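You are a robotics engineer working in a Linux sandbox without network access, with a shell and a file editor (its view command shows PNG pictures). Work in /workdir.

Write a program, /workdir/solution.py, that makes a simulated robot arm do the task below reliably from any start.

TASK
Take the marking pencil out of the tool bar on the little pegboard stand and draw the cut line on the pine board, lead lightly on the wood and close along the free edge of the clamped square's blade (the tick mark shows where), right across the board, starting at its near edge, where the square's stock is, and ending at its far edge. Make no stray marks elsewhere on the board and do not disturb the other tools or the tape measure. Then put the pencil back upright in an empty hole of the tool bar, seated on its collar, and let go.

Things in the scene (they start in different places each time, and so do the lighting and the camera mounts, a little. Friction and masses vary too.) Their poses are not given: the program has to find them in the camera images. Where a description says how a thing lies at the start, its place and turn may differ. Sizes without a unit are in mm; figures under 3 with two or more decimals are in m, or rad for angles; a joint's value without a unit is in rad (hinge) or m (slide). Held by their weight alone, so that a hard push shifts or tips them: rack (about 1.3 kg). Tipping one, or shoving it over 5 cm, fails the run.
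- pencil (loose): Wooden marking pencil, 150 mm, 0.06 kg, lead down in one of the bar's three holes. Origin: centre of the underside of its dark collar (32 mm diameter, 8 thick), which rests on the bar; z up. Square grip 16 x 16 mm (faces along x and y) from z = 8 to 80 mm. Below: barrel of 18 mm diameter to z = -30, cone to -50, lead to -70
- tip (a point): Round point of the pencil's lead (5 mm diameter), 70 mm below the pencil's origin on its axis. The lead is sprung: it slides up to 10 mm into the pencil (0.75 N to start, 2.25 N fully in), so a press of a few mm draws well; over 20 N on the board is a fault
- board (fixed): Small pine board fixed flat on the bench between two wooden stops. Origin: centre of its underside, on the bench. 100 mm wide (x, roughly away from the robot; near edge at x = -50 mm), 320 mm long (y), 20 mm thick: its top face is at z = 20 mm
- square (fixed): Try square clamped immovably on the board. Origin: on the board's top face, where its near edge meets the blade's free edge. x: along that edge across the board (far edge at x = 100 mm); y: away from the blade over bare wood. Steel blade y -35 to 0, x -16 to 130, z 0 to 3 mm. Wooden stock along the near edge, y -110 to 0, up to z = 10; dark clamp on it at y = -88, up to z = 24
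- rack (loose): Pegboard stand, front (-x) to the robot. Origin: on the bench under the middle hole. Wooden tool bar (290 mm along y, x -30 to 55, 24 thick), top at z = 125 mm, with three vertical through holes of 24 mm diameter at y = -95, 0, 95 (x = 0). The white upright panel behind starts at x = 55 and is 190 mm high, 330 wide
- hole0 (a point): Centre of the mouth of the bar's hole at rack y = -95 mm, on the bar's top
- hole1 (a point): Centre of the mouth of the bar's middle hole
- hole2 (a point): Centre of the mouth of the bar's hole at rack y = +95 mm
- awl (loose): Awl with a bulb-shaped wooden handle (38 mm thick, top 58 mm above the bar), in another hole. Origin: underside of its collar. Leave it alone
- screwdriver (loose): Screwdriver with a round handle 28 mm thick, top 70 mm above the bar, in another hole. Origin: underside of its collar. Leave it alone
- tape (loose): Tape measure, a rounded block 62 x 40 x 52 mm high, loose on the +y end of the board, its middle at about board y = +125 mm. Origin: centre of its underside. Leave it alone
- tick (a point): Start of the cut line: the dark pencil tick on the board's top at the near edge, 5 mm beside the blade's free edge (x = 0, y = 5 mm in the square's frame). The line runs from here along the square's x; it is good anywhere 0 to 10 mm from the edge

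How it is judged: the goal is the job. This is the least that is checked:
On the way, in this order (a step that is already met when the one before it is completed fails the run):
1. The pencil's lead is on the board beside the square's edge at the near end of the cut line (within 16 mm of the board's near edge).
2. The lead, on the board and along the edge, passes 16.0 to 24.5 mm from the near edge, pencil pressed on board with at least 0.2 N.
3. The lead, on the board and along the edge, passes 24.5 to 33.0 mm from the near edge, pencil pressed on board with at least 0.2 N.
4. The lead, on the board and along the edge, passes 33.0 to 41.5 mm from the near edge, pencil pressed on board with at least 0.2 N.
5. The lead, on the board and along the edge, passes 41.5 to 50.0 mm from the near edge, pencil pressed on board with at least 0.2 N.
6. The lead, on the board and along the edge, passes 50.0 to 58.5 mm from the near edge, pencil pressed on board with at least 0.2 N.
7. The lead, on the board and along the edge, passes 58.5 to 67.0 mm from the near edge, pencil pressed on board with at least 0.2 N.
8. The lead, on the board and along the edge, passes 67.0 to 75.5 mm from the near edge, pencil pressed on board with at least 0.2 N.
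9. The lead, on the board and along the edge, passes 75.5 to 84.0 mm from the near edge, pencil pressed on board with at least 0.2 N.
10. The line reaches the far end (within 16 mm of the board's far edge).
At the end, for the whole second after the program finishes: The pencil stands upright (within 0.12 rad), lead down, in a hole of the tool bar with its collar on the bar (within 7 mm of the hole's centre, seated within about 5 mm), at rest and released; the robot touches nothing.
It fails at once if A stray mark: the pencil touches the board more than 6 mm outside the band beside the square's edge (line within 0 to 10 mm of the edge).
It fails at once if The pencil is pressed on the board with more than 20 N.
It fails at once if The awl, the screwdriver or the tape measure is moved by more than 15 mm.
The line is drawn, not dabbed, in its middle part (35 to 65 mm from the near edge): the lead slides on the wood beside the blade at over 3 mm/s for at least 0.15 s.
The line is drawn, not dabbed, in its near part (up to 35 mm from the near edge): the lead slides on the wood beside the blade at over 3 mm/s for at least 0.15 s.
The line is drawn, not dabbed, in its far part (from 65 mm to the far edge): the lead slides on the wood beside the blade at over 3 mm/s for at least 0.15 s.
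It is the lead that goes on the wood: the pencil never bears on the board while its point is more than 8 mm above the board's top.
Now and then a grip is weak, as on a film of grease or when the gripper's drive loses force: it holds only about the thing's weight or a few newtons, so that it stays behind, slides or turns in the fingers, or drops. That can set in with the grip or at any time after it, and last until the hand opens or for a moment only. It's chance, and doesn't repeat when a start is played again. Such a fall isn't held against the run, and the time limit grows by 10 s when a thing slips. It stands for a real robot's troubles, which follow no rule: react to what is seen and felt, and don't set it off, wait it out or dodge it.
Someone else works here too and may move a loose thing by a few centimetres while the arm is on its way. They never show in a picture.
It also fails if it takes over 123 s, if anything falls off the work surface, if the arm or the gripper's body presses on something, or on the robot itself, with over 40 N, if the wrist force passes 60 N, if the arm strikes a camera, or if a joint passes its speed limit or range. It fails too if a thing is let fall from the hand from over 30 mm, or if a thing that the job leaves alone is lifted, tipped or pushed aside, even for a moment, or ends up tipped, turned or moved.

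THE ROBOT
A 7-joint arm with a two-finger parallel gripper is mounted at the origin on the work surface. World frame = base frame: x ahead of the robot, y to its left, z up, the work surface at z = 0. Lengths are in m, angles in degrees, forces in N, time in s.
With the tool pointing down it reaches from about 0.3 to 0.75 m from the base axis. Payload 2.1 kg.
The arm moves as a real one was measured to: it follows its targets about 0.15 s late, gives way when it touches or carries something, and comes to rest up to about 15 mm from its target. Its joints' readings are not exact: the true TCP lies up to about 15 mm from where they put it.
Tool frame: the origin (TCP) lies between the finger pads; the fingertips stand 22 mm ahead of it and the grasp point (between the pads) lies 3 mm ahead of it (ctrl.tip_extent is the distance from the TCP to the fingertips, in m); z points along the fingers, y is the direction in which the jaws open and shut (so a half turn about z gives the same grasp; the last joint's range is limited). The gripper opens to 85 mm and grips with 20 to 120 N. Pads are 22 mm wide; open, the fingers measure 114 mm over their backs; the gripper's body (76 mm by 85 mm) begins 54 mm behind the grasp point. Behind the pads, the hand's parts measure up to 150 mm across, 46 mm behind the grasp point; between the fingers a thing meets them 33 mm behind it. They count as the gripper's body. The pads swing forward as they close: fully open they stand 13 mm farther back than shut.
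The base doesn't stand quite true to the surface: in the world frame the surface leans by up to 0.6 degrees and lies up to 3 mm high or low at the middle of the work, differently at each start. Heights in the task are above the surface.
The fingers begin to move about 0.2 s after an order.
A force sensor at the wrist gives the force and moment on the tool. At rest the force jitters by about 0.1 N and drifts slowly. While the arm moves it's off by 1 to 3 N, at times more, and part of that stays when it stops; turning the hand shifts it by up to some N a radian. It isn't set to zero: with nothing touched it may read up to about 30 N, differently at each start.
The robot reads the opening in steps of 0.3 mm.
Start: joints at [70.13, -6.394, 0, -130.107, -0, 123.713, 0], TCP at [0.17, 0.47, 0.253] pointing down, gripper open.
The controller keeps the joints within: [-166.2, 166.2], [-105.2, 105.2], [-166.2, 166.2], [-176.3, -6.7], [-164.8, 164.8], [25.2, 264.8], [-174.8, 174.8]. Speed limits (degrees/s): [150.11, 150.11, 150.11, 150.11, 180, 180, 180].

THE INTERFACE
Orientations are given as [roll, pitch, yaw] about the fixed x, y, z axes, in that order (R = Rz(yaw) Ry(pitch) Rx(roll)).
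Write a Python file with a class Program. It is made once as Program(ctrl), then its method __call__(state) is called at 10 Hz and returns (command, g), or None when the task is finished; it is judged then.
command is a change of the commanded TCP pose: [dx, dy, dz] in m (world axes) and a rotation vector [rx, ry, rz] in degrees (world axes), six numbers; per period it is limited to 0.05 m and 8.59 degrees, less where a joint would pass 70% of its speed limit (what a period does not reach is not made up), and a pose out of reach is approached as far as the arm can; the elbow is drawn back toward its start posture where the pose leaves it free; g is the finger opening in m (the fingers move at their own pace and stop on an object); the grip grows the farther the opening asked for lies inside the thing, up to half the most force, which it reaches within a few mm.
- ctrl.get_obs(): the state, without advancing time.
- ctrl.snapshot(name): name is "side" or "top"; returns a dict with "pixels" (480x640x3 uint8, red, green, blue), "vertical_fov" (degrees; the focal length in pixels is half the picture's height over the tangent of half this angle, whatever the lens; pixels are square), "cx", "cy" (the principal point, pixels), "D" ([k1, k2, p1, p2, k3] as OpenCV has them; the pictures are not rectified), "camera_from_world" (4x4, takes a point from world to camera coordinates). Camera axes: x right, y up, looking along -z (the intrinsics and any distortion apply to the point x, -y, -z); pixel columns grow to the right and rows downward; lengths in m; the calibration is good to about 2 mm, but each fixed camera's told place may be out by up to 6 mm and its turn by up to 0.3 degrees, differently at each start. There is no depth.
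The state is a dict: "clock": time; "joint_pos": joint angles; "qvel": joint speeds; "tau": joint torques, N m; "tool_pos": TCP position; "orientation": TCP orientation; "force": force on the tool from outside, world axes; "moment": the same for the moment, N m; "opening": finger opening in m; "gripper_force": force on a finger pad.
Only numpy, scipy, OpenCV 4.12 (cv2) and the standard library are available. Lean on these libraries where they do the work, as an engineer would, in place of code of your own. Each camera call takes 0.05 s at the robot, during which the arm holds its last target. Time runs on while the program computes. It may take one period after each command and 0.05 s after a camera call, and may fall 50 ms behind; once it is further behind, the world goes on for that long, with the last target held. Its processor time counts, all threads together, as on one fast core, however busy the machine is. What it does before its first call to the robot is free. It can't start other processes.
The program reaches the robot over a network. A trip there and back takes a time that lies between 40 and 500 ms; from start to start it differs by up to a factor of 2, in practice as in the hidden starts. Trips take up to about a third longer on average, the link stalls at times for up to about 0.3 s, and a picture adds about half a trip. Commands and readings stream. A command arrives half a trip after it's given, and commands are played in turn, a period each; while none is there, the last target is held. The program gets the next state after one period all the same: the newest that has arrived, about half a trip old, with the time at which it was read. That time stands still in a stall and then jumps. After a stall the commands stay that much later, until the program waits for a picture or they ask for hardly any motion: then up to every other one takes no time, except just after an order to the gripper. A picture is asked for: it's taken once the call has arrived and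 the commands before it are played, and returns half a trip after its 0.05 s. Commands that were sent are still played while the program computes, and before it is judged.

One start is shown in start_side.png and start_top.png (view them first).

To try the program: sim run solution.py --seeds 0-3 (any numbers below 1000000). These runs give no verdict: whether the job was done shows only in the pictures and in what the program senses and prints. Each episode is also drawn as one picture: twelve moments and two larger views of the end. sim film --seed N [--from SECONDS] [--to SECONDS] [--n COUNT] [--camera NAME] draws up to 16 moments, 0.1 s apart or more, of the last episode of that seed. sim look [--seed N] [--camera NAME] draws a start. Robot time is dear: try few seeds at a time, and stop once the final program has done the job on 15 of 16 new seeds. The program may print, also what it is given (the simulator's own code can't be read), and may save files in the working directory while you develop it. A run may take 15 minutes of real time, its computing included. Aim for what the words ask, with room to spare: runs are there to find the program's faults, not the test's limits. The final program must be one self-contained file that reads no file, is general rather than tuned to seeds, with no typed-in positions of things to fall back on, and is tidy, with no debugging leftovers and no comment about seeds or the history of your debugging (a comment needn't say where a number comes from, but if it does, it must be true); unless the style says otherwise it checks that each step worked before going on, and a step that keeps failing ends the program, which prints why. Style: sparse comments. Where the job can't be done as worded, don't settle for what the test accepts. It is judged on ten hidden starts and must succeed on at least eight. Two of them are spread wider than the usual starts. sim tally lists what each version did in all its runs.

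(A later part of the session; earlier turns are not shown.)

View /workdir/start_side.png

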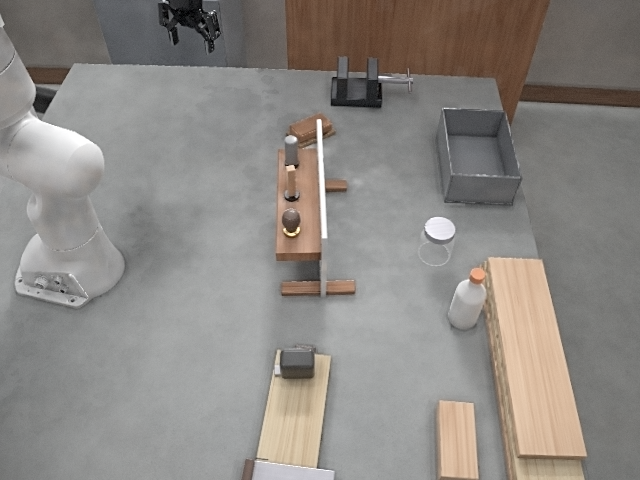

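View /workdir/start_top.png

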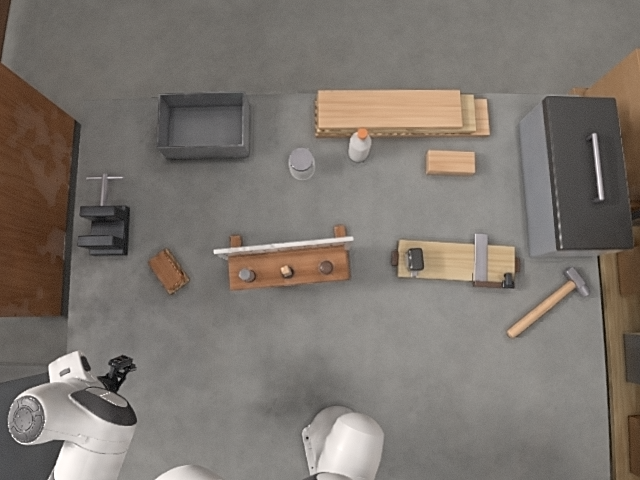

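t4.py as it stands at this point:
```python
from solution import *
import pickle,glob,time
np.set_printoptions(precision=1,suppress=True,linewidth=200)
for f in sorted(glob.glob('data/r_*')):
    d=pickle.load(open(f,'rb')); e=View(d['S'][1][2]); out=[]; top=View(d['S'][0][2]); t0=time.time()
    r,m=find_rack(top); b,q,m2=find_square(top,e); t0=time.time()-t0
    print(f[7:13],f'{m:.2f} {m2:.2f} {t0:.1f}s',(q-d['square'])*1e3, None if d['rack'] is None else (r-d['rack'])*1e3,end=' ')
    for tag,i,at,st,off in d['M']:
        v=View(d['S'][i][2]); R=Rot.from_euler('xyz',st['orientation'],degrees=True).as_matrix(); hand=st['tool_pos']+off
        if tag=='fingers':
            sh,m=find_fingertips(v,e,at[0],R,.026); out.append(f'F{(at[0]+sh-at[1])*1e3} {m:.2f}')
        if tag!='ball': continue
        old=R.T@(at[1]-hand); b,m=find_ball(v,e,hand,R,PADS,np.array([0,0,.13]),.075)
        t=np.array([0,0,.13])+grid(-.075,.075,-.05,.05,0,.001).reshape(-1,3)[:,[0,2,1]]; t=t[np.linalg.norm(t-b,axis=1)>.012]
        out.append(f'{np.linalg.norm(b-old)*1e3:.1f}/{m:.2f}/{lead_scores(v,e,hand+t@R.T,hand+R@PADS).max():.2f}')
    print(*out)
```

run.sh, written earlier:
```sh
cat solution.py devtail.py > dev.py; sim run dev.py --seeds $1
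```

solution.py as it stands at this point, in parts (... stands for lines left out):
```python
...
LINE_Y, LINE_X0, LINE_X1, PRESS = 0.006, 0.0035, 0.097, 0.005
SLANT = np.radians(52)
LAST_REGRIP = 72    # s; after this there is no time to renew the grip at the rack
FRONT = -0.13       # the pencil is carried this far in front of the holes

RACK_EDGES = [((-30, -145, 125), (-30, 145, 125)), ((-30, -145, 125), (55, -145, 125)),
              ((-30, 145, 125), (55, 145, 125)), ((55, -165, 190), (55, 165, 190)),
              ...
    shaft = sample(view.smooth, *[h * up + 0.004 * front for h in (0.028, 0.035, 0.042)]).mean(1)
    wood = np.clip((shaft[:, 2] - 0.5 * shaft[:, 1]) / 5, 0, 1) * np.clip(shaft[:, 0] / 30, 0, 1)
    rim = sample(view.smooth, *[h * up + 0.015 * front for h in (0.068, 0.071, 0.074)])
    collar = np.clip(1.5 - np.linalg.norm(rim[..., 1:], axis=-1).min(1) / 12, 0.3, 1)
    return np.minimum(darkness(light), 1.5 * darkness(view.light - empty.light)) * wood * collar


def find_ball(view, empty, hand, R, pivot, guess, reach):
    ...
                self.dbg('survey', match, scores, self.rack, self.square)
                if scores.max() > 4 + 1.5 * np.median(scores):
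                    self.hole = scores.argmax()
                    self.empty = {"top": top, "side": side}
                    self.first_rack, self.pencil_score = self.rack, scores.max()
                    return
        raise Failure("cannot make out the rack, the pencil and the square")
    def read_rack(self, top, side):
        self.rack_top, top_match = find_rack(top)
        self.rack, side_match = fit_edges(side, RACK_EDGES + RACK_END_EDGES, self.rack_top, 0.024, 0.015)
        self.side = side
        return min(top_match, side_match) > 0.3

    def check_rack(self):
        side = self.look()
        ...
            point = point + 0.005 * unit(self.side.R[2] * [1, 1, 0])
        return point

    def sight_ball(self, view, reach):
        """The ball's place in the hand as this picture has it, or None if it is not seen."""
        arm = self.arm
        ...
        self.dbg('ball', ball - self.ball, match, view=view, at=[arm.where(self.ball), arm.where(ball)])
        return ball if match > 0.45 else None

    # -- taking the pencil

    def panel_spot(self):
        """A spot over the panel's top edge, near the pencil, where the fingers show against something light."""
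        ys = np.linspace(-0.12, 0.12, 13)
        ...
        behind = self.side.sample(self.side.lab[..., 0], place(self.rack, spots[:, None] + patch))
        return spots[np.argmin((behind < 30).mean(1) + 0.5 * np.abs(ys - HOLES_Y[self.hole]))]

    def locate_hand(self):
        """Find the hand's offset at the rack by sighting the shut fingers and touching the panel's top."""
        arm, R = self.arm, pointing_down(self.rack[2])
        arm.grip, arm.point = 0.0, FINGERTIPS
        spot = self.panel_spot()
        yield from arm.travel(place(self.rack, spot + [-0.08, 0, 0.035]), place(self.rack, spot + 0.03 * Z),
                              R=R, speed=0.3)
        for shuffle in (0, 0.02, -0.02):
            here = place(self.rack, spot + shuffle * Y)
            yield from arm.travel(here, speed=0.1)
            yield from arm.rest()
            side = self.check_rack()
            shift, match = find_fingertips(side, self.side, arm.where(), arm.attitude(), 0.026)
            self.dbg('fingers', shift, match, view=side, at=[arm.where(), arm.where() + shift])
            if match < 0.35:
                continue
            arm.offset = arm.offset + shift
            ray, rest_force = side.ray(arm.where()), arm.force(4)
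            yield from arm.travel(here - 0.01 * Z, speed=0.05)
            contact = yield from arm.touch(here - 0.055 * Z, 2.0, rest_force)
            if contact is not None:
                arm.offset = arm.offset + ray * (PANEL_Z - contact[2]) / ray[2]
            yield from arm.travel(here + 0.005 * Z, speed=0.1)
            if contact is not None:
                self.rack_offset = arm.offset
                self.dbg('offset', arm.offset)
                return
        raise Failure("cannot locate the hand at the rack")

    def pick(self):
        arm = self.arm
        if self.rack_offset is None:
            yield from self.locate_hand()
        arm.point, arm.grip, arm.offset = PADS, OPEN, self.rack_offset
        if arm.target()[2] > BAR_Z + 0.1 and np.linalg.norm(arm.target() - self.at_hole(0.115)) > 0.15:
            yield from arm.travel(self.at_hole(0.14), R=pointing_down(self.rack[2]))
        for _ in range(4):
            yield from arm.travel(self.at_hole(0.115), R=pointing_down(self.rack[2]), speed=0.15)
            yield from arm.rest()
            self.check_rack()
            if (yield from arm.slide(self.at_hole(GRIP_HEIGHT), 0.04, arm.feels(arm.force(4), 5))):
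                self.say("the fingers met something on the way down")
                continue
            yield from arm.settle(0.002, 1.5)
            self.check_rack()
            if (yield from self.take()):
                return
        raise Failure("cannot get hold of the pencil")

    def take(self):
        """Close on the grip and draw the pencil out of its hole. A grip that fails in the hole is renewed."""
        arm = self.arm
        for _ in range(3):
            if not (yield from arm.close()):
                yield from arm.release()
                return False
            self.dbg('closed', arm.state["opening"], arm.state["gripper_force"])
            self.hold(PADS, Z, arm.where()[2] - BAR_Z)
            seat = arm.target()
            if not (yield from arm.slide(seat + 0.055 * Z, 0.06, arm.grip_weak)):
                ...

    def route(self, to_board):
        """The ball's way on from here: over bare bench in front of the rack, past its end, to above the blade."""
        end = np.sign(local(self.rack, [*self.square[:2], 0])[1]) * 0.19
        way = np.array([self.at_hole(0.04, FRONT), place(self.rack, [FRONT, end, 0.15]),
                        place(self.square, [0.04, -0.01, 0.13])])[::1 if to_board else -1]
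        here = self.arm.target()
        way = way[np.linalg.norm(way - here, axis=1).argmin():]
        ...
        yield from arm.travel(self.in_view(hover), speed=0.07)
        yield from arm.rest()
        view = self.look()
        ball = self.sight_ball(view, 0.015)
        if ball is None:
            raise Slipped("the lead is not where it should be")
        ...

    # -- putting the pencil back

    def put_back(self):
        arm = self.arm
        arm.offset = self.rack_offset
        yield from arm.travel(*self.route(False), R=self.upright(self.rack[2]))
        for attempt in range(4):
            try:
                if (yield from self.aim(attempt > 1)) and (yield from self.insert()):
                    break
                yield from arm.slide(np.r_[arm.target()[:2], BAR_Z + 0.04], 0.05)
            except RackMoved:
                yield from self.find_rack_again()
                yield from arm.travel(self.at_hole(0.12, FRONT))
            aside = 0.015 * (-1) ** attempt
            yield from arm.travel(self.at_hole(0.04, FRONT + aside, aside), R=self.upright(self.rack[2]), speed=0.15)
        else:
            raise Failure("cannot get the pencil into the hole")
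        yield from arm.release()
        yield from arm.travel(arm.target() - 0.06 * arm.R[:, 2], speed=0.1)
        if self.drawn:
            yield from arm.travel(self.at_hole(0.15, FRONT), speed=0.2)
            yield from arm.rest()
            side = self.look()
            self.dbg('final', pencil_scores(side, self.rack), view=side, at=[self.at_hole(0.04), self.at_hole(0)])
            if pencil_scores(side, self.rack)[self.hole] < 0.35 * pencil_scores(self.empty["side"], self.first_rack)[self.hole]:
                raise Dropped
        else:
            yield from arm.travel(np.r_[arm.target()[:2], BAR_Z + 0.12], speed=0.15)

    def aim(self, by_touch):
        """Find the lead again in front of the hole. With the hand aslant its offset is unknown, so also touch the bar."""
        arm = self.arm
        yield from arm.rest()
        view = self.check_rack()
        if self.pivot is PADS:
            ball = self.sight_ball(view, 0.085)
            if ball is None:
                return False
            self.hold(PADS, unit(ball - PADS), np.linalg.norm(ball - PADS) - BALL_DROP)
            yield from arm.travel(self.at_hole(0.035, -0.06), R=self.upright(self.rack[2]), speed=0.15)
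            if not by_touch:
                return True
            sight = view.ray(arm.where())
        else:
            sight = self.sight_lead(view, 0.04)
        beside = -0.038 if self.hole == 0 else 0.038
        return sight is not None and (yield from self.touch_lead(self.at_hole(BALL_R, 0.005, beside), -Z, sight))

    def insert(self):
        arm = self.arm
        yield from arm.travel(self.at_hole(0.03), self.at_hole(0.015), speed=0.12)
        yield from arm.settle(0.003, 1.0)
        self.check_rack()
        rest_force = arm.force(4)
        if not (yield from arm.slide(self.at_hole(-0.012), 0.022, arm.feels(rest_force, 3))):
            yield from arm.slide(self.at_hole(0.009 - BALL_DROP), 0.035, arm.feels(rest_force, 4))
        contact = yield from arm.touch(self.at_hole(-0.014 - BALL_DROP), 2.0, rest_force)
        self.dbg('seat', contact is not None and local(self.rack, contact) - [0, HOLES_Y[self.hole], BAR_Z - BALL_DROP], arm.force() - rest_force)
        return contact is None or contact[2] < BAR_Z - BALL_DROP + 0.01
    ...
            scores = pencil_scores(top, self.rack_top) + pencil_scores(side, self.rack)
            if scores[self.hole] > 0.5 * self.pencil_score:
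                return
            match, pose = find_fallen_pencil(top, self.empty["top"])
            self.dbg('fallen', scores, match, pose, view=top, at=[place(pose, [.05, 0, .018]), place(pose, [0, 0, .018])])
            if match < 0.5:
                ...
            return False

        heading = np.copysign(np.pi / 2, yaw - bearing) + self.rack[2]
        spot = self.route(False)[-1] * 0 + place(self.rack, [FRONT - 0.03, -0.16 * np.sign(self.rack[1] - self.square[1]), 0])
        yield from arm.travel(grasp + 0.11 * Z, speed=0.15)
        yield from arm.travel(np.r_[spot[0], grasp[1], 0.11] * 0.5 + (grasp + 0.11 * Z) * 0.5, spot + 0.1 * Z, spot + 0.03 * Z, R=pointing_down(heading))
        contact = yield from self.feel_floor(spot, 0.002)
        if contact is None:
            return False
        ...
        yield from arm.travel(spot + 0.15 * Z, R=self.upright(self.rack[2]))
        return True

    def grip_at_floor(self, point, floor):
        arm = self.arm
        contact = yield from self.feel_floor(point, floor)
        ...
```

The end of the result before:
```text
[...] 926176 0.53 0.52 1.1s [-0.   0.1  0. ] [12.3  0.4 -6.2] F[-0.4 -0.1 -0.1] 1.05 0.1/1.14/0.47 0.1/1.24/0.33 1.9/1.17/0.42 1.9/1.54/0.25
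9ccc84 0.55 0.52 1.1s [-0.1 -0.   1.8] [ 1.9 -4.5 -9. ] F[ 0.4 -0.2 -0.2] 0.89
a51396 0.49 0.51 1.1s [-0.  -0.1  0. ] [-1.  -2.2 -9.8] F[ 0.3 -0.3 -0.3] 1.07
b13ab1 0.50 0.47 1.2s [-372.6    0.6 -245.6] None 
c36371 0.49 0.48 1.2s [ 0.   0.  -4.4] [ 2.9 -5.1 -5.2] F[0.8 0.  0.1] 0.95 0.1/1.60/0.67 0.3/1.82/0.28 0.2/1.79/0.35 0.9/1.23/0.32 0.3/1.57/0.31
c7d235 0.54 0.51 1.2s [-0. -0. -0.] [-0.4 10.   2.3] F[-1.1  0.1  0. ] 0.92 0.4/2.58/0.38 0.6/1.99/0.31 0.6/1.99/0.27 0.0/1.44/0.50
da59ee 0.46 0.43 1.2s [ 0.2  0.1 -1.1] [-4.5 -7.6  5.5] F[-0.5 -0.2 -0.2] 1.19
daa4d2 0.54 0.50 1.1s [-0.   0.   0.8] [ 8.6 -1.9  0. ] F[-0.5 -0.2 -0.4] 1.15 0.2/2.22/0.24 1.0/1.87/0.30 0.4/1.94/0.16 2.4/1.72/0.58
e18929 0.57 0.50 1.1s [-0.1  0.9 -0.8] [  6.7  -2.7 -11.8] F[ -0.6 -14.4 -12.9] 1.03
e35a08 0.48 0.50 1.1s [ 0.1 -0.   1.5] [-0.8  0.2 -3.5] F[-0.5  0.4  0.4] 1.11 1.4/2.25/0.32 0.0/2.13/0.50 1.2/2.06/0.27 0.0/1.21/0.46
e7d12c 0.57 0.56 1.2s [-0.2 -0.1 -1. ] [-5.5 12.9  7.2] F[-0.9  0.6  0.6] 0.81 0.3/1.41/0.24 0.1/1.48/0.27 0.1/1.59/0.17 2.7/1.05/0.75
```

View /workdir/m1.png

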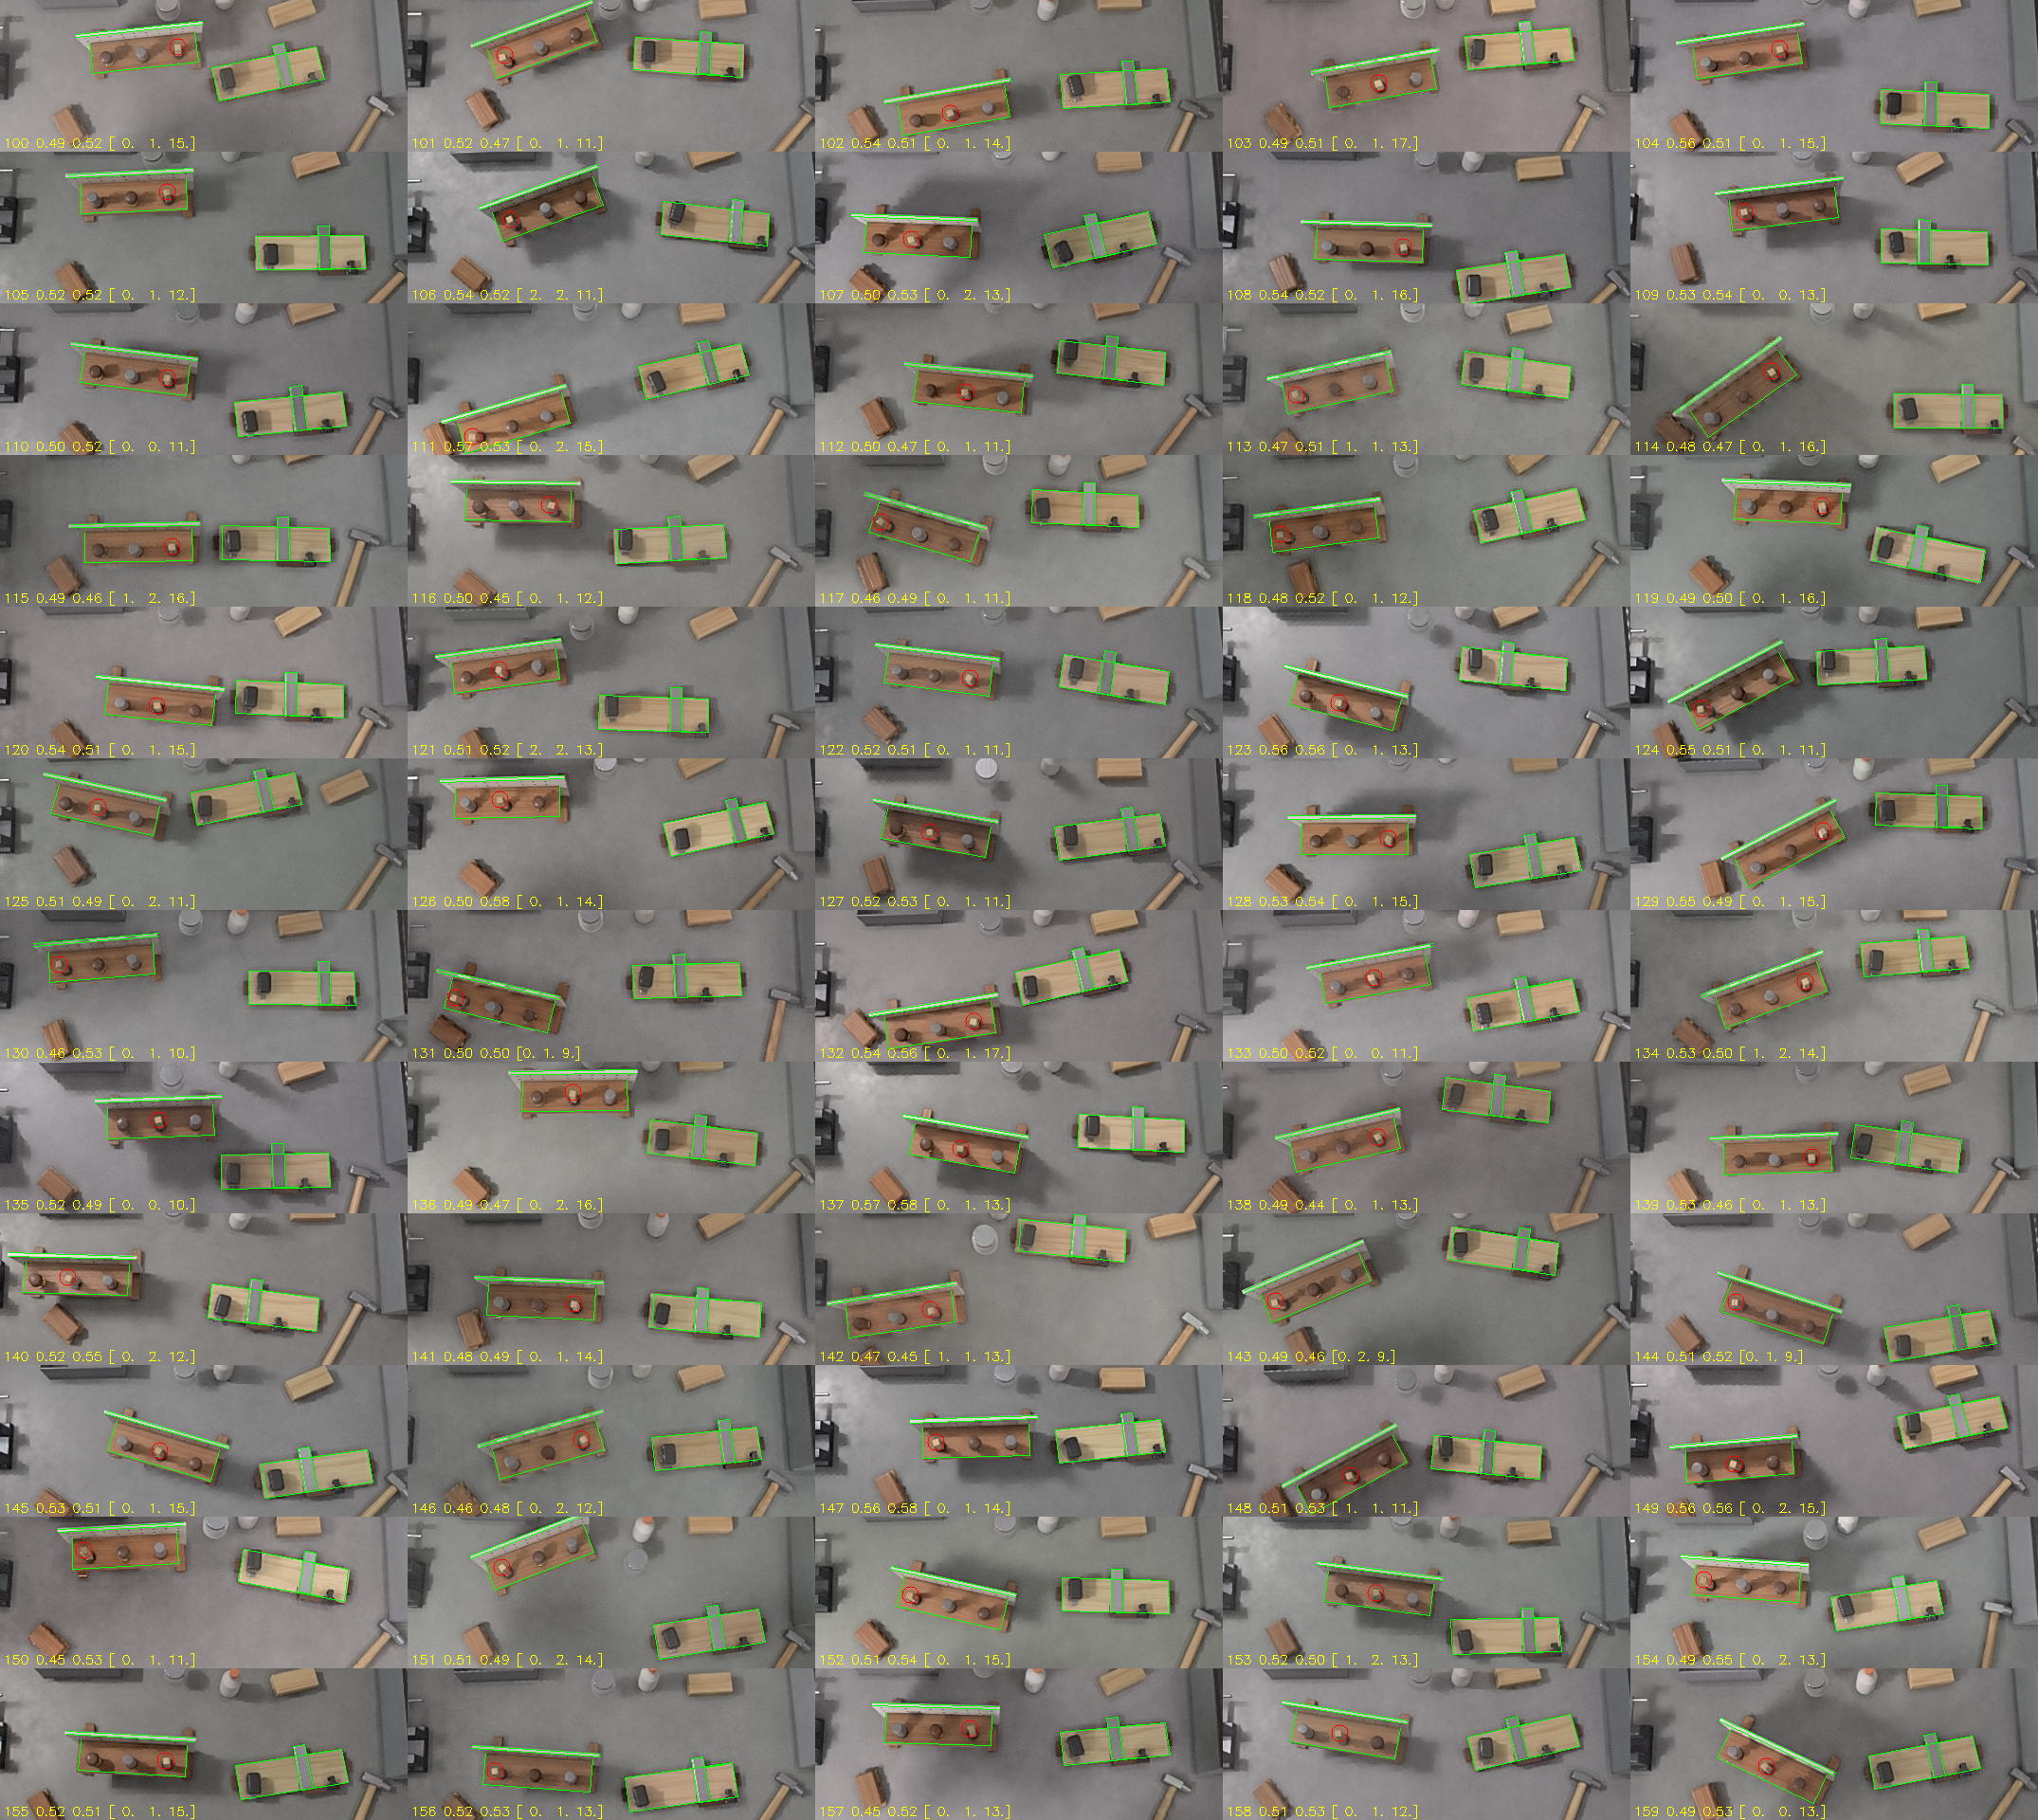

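```bash
cd /workdir; python3 - <<'E'
from solution import *
import pickle
d=pickle.load(open('data/lying2.pkl','rb')); t,s=View(d['S'][-2][2]),View(d['S'][-1][2])
r,_=find_rack(View(d['S'][0][2])); s.eye=s.eye+np.r_[(r-d['rack'])[:2],0]
from scipy.optimize import least_squares
for n,a,b in(('tip',(437,428),(1290,240)),('collar',(476,360),(1374,286)),('butt',(514,289),(1464,338))):
    a=(np.array(a)+.5)/3-.5+150; b=(np.array(b)-[900,0]+.5)/3-.5+150
    f=least_squares(lambda p:np.r_[t.project(p)-a,s.project(p)-b],[.4,0,0]); print(n,f.x.round(4),f.fun.round(1))
E
python3 - <<'E'
s=open('solution.py').read()
def rep(a,b,n=1):
    global s
    assert s.count(a)>=1,a
    s=s.replace(a,b)
def between(a,b,new):
    global s
    i=s.index(a); j=s.index(b,i); s=s[:i]+new+s[j:]
rep('''.min(1) / 12, 0.3, 1)
''','''.min(1) / 12, 0.3, 1)
    collar *= np.clip((75 - rim[..., 0].min(1)) / 30, 0.3, 1)
''')
rep("FRONT = -0.13       # the pencil is carried this far in front of the holes\n","")
between("    def sight_ball(","    # -- taking the pencil",'''    def sight_ball(self, view, reach=None):
        """The ball's place in the hand as this picture has it, or None if it is not seen."""
        arm = self.arm
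        for r, least in [(0.016, 0.6)] + [(reach, 0.7)] * (reach is not None):
            ball, match = find_ball(view, self.side, arm.where(np.zeros(3)), arm.attitude(), self.pivot, self.ball, r)
            self.dbg('ball', ball - self.ball, match, view=view, at=[arm.where(self.ball), arm.where(ball)])
            if match > least and np.abs(ball - self.ball).max() < r - 0.002:
                return ball
        return None

    def backdrop_costs(self, spots):
        """How dark and how cluttered the side picture is behind each spot."""
        patch = grid(-0.03, 0.031, -0.04, 0.041, 0, 0.004).reshape(-1, 3)
        lab = self.side.sample(self.side.smooth, spots[:, None] + patch)
        return np.clip((45 - lab[..., 0]) / 15, 0, 1).mean(1), np.linalg.norm(lab.std(1), axis=-1) / 10

    def plan_lane(self):
        """Lay out the way in front of the rack: well away from it, yet not too near the base."""
        self.end = np.sign(local(self.rack, [*self.square[:2], 0])[1])
        ys = np.linspace(-0.2, 0.2, 9)
        self.front = next((x for x in (-0.13, -0.115, -0.1, -0.085)
                           if np.linalg.norm(place(self.rack, [(x, y, 0) for y in ys]), axis=1).min() > 0.33), -0.07)

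    def lookouts(self):
        """Spots in front of the rack, best first, where the lead shows against plain bench."""
        spots = np.array([self.at_hole(0.04, self.front, self.end * y) for y in np.arange(0, 0.2, 0.025)])
        return spots[np.argsort(sum(self.backdrop_costs(spots)) + 0.04 * np.arange(len(spots)))]

''')
rep('''        self.side = side
''','''        self.side = side
        self.plan_lane()
''')
between("    def panel_spot(","    def take(",'''    def locate_hand(self):
        """Find the hand's offset at the rack by sighting the shut fingers and touching the panel's top."""
        arm = self.arm
        arm.grip, arm.point = 0.0, FINGERTIPS
        ys = np.linspace(-0.12, 0.12, 9)
        spots = place(self.rack, [(PANEL_X, y, PANEL_Z + 0.032) for y in ys])
        spots = spots[np.argsort(self.backdrop_costs(spots)[0] + 1.5 * np.abs(ys - HOLES_Y[self.hole]))]
        ray = self.side.ray(spots[0])
        way = [np.r_[arm.target()[:2], max(arm.target()[2], 0.24)], spots[0] + [-0.06, 0, 0.035], spots[0] + 0.03 * Z]
        yield from arm.travel(*way, R=pointing_down(np.arctan2(-ray[0], ray[1])), speed=0.3)
        for spot in spots[:3]:
            yield from arm.travel(spot, speed=0.1)
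            yield from arm.rest()
            side = self.check_rack()
            shift, match = find_fingertips(side, self.side, arm.where(), arm.attitude(), 0.026)
            self.dbg('fingers', shift, match, view=side, at=[arm.where(), arm.where() + shift])
            if match < 0.55:
                continue
            arm.offset = arm.offset + shift
            ray, rest_force = side.ray(arm.where()), arm.force(4)
            yield from arm.travel(spot - 0.01 * Z, speed=0.05)
            contact = yield from arm.touch(spot - 0.055 * Z, 2.0, rest_force)
            if contact is not None:
                arm.offset = arm.offset + ray * (PANEL_Z - contact[2]) / ray[2]
            yield from arm.travel(np.r_[arm.target()[:2], spot[2] + 0.005], speed=0.1)
            if contact is not None and np.linalg.norm(arm.offset) < 0.036:
                self.rack_offset = arm.offset
                self.dbg('offset', arm.offset)
                return
            arm.offset = np.zeros(3)
        raise Failure("cannot locate the hand at the rack")

    def pick(self):
        arm = self.arm
        for _ in range(3):
            if self.rack_offset is None:
                yield from self.locate_hand()
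            arm.point, arm.grip, arm.offset = PADS, OPEN, self.rack_offset
            above = self.at_hole(0.113)
            if np.linalg.norm(arm.target() - above) > 0.15:
                yield from arm.travel(above + 0.02 * Z, R=pointing_down(self.rack[2]))
            yield from arm.travel(above, R=pointing_down(self.rack[2]), speed=0.15)
            yield from arm.rest()
            self.check_rack()
            bump = arm.feels(arm.force(4), 3.5)
            if ((yield from arm.slide(self.at_hole(0.085), 0.025, bump))
                    or (yield from arm.slide(self.at_hole(GRIP_HEIGHT), 0.04, bump))):
                self.say("the fingers met something on the way down")
            else:
                yield from arm.settle(0.002, 1.5)
                self.check_rack()
                if (yield from self.take()):
                    return
            yield from arm.travel(above + 0.02 * Z)
            self.rack_offset = None
        raise Failure("cannot get hold of the pencil")

''')
rep('''        end = np.sign(local(self.rack, [*self.square[:2], 0])[1]) * 0.19
        way = np.array([self.at_hole(0.04, FRONT), place(self.rack, [FRONT, end, 0.15]),
''','''        way = np.array([self.at_hole(0.04, self.front), place(self.rack, [self.front, self.end * 0.2, 0.15]),
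''')
rep("ball = self.sight_ball(view, 0.015)","ball = self.sight_ball(view)")
between("    def put_back(","    def insert(",'''    def put_back(self):
        arm = self.arm
        arm.offset = self.rack_offset
        way = self.route(False)[:-1]
        for attempt in range(4):
            try:
                yield from arm.travel(*way, self.lookouts()[attempt], R=self.upright(self.rack[2]))
                way = []
                if (yield from self.aim(attempt)):
                    if (yield from self.insert()):
                        break
                    self.say("the pencil did not go in")
                    yield from arm.slide(np.r_[arm.target()[:2], BAR_Z + 0.04], 0.05)
                    way = [self.at_hole(0.04, self.front)]
            except RackMoved:
                yield from self.find_rack_again()
                way = [self.at_hole(0.12, self.front)]
        else:
            raise Failure("cannot get the pencil into the hole")
        yield from arm.release()
        yield from arm.travel(arm.target() - 0.06 * arm.R[:, 2], speed=0.1)
        if not self.drawn:
            yield from arm.travel(np.r_[arm.target()[:2], BAR_Z + 0.12], speed=0.15)
            return
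        yield from arm.travel(self.at_hole(0.15, self.front), speed=0.2)
        yield from arm.rest()
        side = self.look()
        self.dbg('final', pencil_scores(side, self.rack), self.pencil_score, view=side, at=[self.at_hole(0.04), self.at_hole(0)])
        if pencil_scores(side, self.rack)[self.hole] < 0.15 * self.pencil_score:
            raise Dropped

    def aim(self, attempt):
        """Check how the pencil now lies in the hand, and bring it in front of its hole."""
        arm = self.arm
        yield from arm.rest()
        view = self.check_rack()
        aslant = self.pivot is not PADS
        if aslant:
            sight = self.sight_lead(view, 0.04)
            if sight is None:
                return False
        else:
            ball = self.sight_ball(view, 0.085)
            if ball is None and attempt < 2:
                return False
            if ball is not None and (attempt or not self.drawn or np.linalg.norm(ball - self.ball) > 0.011):
                self.hold(PADS, unit(ball - PADS), np.linalg.norm(ball - PADS) - BALL_DROP)
            sight = view.ray(arm.where())
        yield from arm.travel(self.at_hole(0.04, self.front), self.at_hole(0.035, -0.05),
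                              R=self.upright(self.rack[2]), speed=0.2)
        if aslant or attempt > 1:
            beside = -0.038 if self.hole == 0 else 0.038
            yield from self.touch_lead(self.at_hole(BALL_R, 0.005, beside), -Z, sight)
        return True

''')
rep("self.first_rack, self.pencil_score = self.rack, scores.max()","self.pencil_score = scores.max()")
rep('''                    self.empty = {"top": top, "side": side}
''','''                    self.top = top
''')
rep('self.empty["top"]','self.top')
rep('''        spot = self.route(False)[-1] * 0 + place(self.rack, [FRONT - 0.03, -0.16 * np.sign(self.rack[1] - self.square[1]), 0])
''','''        spot = self.bare_spot()
''')
rep('''        yield from arm.travel(np.r_[spot[0], grasp[1], 0.11] * 0.5 + (grasp + 0.11 * Z) * 0.5, spot + 0.1 * Z, spot + 0.03 * Z, R=pointing_down(heading))
''','''        yield from arm.travel(spot + 0.11 * Z, R=pointing_down(heading))
        yield from arm.travel(spot + 0.03 * Z)
''')
rep('''    def grip_at_floor(''','''    def bare_spot(self):
        return place(self.rack, [self.front - 0.03, self.end * 0.16, 0])

    def grip_at_floor(''')
open('solution.py','w').write(s)
E
OMP_NUM_THREADS=1 python3 t4.py | cut -c1-7,60-; sh run.sh 8; sh run.sh 12-13;  sh run.sh 111; sh run.sh 114
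```

```text
tip [0.3712 0.1014 0.023 ] [ 0.1  0.3  0.2 -0. ]
collar [0.435  0.0672 0.0194] [-0.  -0.2 -0.1  0. ]
butt [0.5019 0.0332 0.0111] [-0.  -0.1 -0.1  0. ]
0020be 0.5 -0.5 -0.6] 0.93 0.1/2.00/0.30 0.1/1.72/0.36 9.8/0.85/0.28 3.1/0.70/0.46 0.3/1.77/0.50 0.1/1.84/0.21 1.1/1.17/0.44 0.3/1.99/0.54 0.1/1.78/0.47
6968a2 0.5 -0.3 -0.3] 1.02 0.4/1.42/0.39 0.0/1.30/0.33 0.0/1.30/0.26 0.2/1.24/0.26
70217b 4.  -2.  -2.8] 0.77 0.6/1.95/0.44 1.8/1.18/0.24 0.2/1.02/0.18 46.7/0.50/0.19 4.7/0.12/0.12 0.3/1.11/0.15 9.3/0.15/0.13
7a1bea F[ 0.1 -0.  -0. ] 0.93 0.0/1.02/0.28 0.0/1.12/0.33 0.4/1.08/0.30 0.4/1.14/0.30
926176 0.4 -0.1 -0.1] 1.05 0.1/1.09/0.47 0.1/1.24/0.33 1.9/1.15/0.42 1.9/1.54/0.25
9ccc84 0.4 -0.2 -0.2] 0.89
a51396 0.3 -0.3 -0.3] 1.07
b13ab1 
c36371 .8 0.  0.1] 0.95 0.1/1.60/0.67 0.3/1.82/0.28 0.2/1.79/0.35 0.9/1.23/0.32 0.3/1.57/0.31
c7d235   0.1  0. ] 0.92 0.4/2.58/0.38 0.6/1.99/0.31 0.6/1.99/0.27 0.0/1.44/0.50
da59ee 0.5 -0.2 -0.2] 1.19
daa4d2 0.5 -0.2 -0.4] 1.15 0.2/2.22/0.24 1.0/1.87/0.30 0.4/1.94/0.16 2.4/1.72/0.55
e18929 F[ -0.6 -14.4 -12.9] 1.03
e35a08 0.5  0.4  0.4] 1.11 1.4/2.25/0.32 0.0/2.13/0.50 1.2/2.06/0.27 0.0/1.20/0.45
e7d12c 0.9  0.6  0.6] 0.81 0.3/1.41/0.24 0.1/1.48/0.27 0.1/1.59/0.17 2.7/1.05/0.75
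seed 8: ran (63.35 s, 1.01 s of it while the program computed)
  peaks (forces smoothed over 0.04 s; joint_speed as a share of its limit): {'wrist_N': 9.2, 'joint_speed': 0.3}
  printed:
         0.0 survey 0.522 [ 3.  18.6  0. ] [527.3 280.9 486.7] [ 411.  -115.1  -59.8]
         5.6 fingers [-8.1 -1.  -2.1] 1.062
        10.2 offset [-8.   0.8 -3.6]
        16.7 closed 0.015 58.508
        22.6 ball [ 6.1  0.  -3.9] 1.879
        27.8 touch -0.000 [5.8 2.1 0.7]
        30.0 ball [-1.9  0.   1.1] 1.127
        30.0 ball error [-1.7 -0.8  0. ]
        36.3 stroke [ 4.   6.3 18. ]
        43.8 stroke end [1.2 1.4 1.6 1.7 1.8] [98.2  4.8 17.3]
        45.9 ball [ 0.5  0.  -0.1] 1.097
        45.9 ball error [0.5 0.1 0. ]
        49.1 ball [ 1.7  0.  -2.5] 1.698
        57.8 seat [ 0.5 -0.4 -0.1] [-0.6 -0.7  3.4]
        61.6 final [1.6 5.8 0. ] 18.587
    [ 61.6 s] done: the line is drawn and the pencil is back in the bar
    ID 70217b
seed 8 drawn, picture: /workdir/pics/film_24_8.png
1 run
seed 12: ran (65.99 s, 0.83 s of it while the program computed)
  peaks (forces smoothed over 0.04 s; joint_speed as a share of its limit): {'wrist_N': 8.91, 'joint_speed': 0.3}
  printed:
         0.0 survey 0.497 [19.5  3.1  1.3] [583.3 135.4  32.2] [ 392.8 -159.8 -163.9]
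         6.5 fingers [-9.9  7.5  4.7] 0.953
        10.6 offset [-7.8 18.  -6.9]
        17.3 closed 0.016 58.501
        22.5 ball [-0.1  0.   4.5] 2.439
        28.1 touch 0.002 [ 0.1 -3.5  0.9]
        30.4 ball [-1.3  0.   1.3] 2.403
        30.4 ball error [-1.1 -0.9  0. ]
        37.5 stroke [ 3.7  6.6 17.4]
        45.1 stroke end [1.5 1.7 1.9 2.1 2.3] [97.6  4.4 17.4]
        47.4 ball [ 0.1  0.  -2.3] 2.030
        47.4 ball error [-0.2  1.6  0. ]
        50.4 ball [-1.1  0.  -1.1] 1.888
        60.0 seat [ 0.5 -0.1 -0.1] [-0.7  0.2  3.6]
        63.9 final [8.3 1.6 0.7] 19.540
    [ 63.9 s] done: the line is drawn and the pencil is back in the bar
    ID e18929
seed 13: ran (64.13 s, 0.92 s of it while the program computed)
  peaks (forces smoothed over 0.04 s; joint_speed as a share of its limit): {'wrist_N': 9.16, 'joint_speed': 0.27}
  printed:
         0.0 survey 0.470 [ 0.  19.3  0.9] [521.6 135.4 133.6] [ 459.  -205.  -219.4]
         5.4 fingers [-9.4  4.6  4.5] 1.196
         9.6 offset [-8.8 14.6 -4.1]
        16.4 closed 0.015 58.714
        22.2 ball [2.9 0.  2.1] 2.410
        27.9 touch 0.001 [ 2.8 -2.2  0.5]
        30.2 ball [-1.7  0.   0.1] 1.223
        30.2 ball error [-1.7 -0.1  0. ]
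        35.7 stroke [ 3.3  4.1 18.6]
        43.3 stroke end [1.1 1.2 1.5 1.7 1.9] [97.7  4.9 17.3]
        45.5 ball [0.3 0.  0.3] 1.539
        45.5 ball error [ 0.3 -0.2  0. ]
        49.2 ball [-3.3  0.  -4.5] 2.068
        58.4 seat [ 0.6  1.1 -0.1] [-0.9  1.3  4.6]
        62.2 final [0.  7.4 0. ] 19.250
    [ 62.2 s] done: the line is drawn and the pencil is back in the bar
    ID b13ab1
seed 12 drawn, picture: /workdir/pics/film_26_12.png
seed 13 drawn, picture: /workdir/pics/film_26_13.png
2 run
seed 111: ran (64.75 s, 1.04 s of it while the program computed)
  peaks (forces smoothed over 0.04 s; joint_speed as a share of its limit): {'wrist_N': 7.47, 'joint_speed': 0.24}
  printed:
         0.0 survey 0.488 [ 0.3  5.1 21.7] [407.2 267.8 274.1] [ 530.6 -288.3  207.4]
         4.7 fingers [-3.7  2.9  4.4] 1.200
         8.6 offset [-4.5 16.  -4.7]
        14.6 closed 0.016 62.023
        22.1 ball [13.7  0.  10.3] 1.644
        27.0 touch -0.004 [13.5 -2.2 -3.9]
        29.4 ball [-2.3  0.  -0.7] 1.990
        29.4 ball error [-2.2  0.5  0. ]
        35.4 stroke [ 3.6  3.9 18.9]
        42.9 stroke end [1.1 1.3 1.5 1.7 1.9] [98.   5.1 17.2]
        44.9 ball [-0.5  0.  -0.9] 1.926
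        44.9 ball error [-0.3  0.6  0. ]
        50.5 ball [-2.9  0.   2.1] 1.700
        59.4 seat [ 0.9  0.9 -0.1] [-0.8  0.3  3.9]
        62.9 final [1.3 2.1 5.2] 21.725
    [ 62.9 s] done: the line is drawn and the pencil is back in the bar
    ID af9ac0
seed 111 drawn, picture: /workdir/pics/film_27_111.png
1 run
seed 114: ran (68.19 s, 1.13 s of it while the program computed)
  peaks (forces smoothed over 0.04 s; joint_speed as a share of its limit): {'wrist_N': 11.57, 'joint_speed': 0.34}
  printed:
         0.0 survey 0.514 [29.5  4.5  0. ] [454.9 255.7 645. ] [ 384.6 -353.     5.2]
         5.8 fingers [-3.9  6.1  7. ] 1.086
        10.1 offset [-3.4 16.4 -1.7]
        17.3 closed 0.015 59.206
        23.6 ball [4.3 0.  6.9] 2.619
        29.0 touch -0.002 [ 4.6 -3.3 -3.1]
        31.5 ball [-2.1  0.   0.7] 1.739
        31.5 ball error [-2.  -0.5  0. ]
        38.6 stroke [ 3.3  3.4 18.6]
        46.2 stroke end [1.5 1.6 1.8 2.1 2.3] [98.2  4.2 17.5]
        48.5 ball [-0.1  0.  -0.1] 1.730
        48.5 ball error [-0.1  0.1  0. ]
        52.9 ball [-1.7  0.  -6.3] 1.548
        62.2 seat [ 0.5 -0.1 -0. ] [-0.8 -0.4  3.5]
        66.1 final [12.7  3.3  0.3] 29.516
    [ 66.1 s] done: the line is drawn and the pencil is back in the bar
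    ID ee06de
seed 114 drawn, picture: /workdir/pics/film_28_114.png
1 run
```

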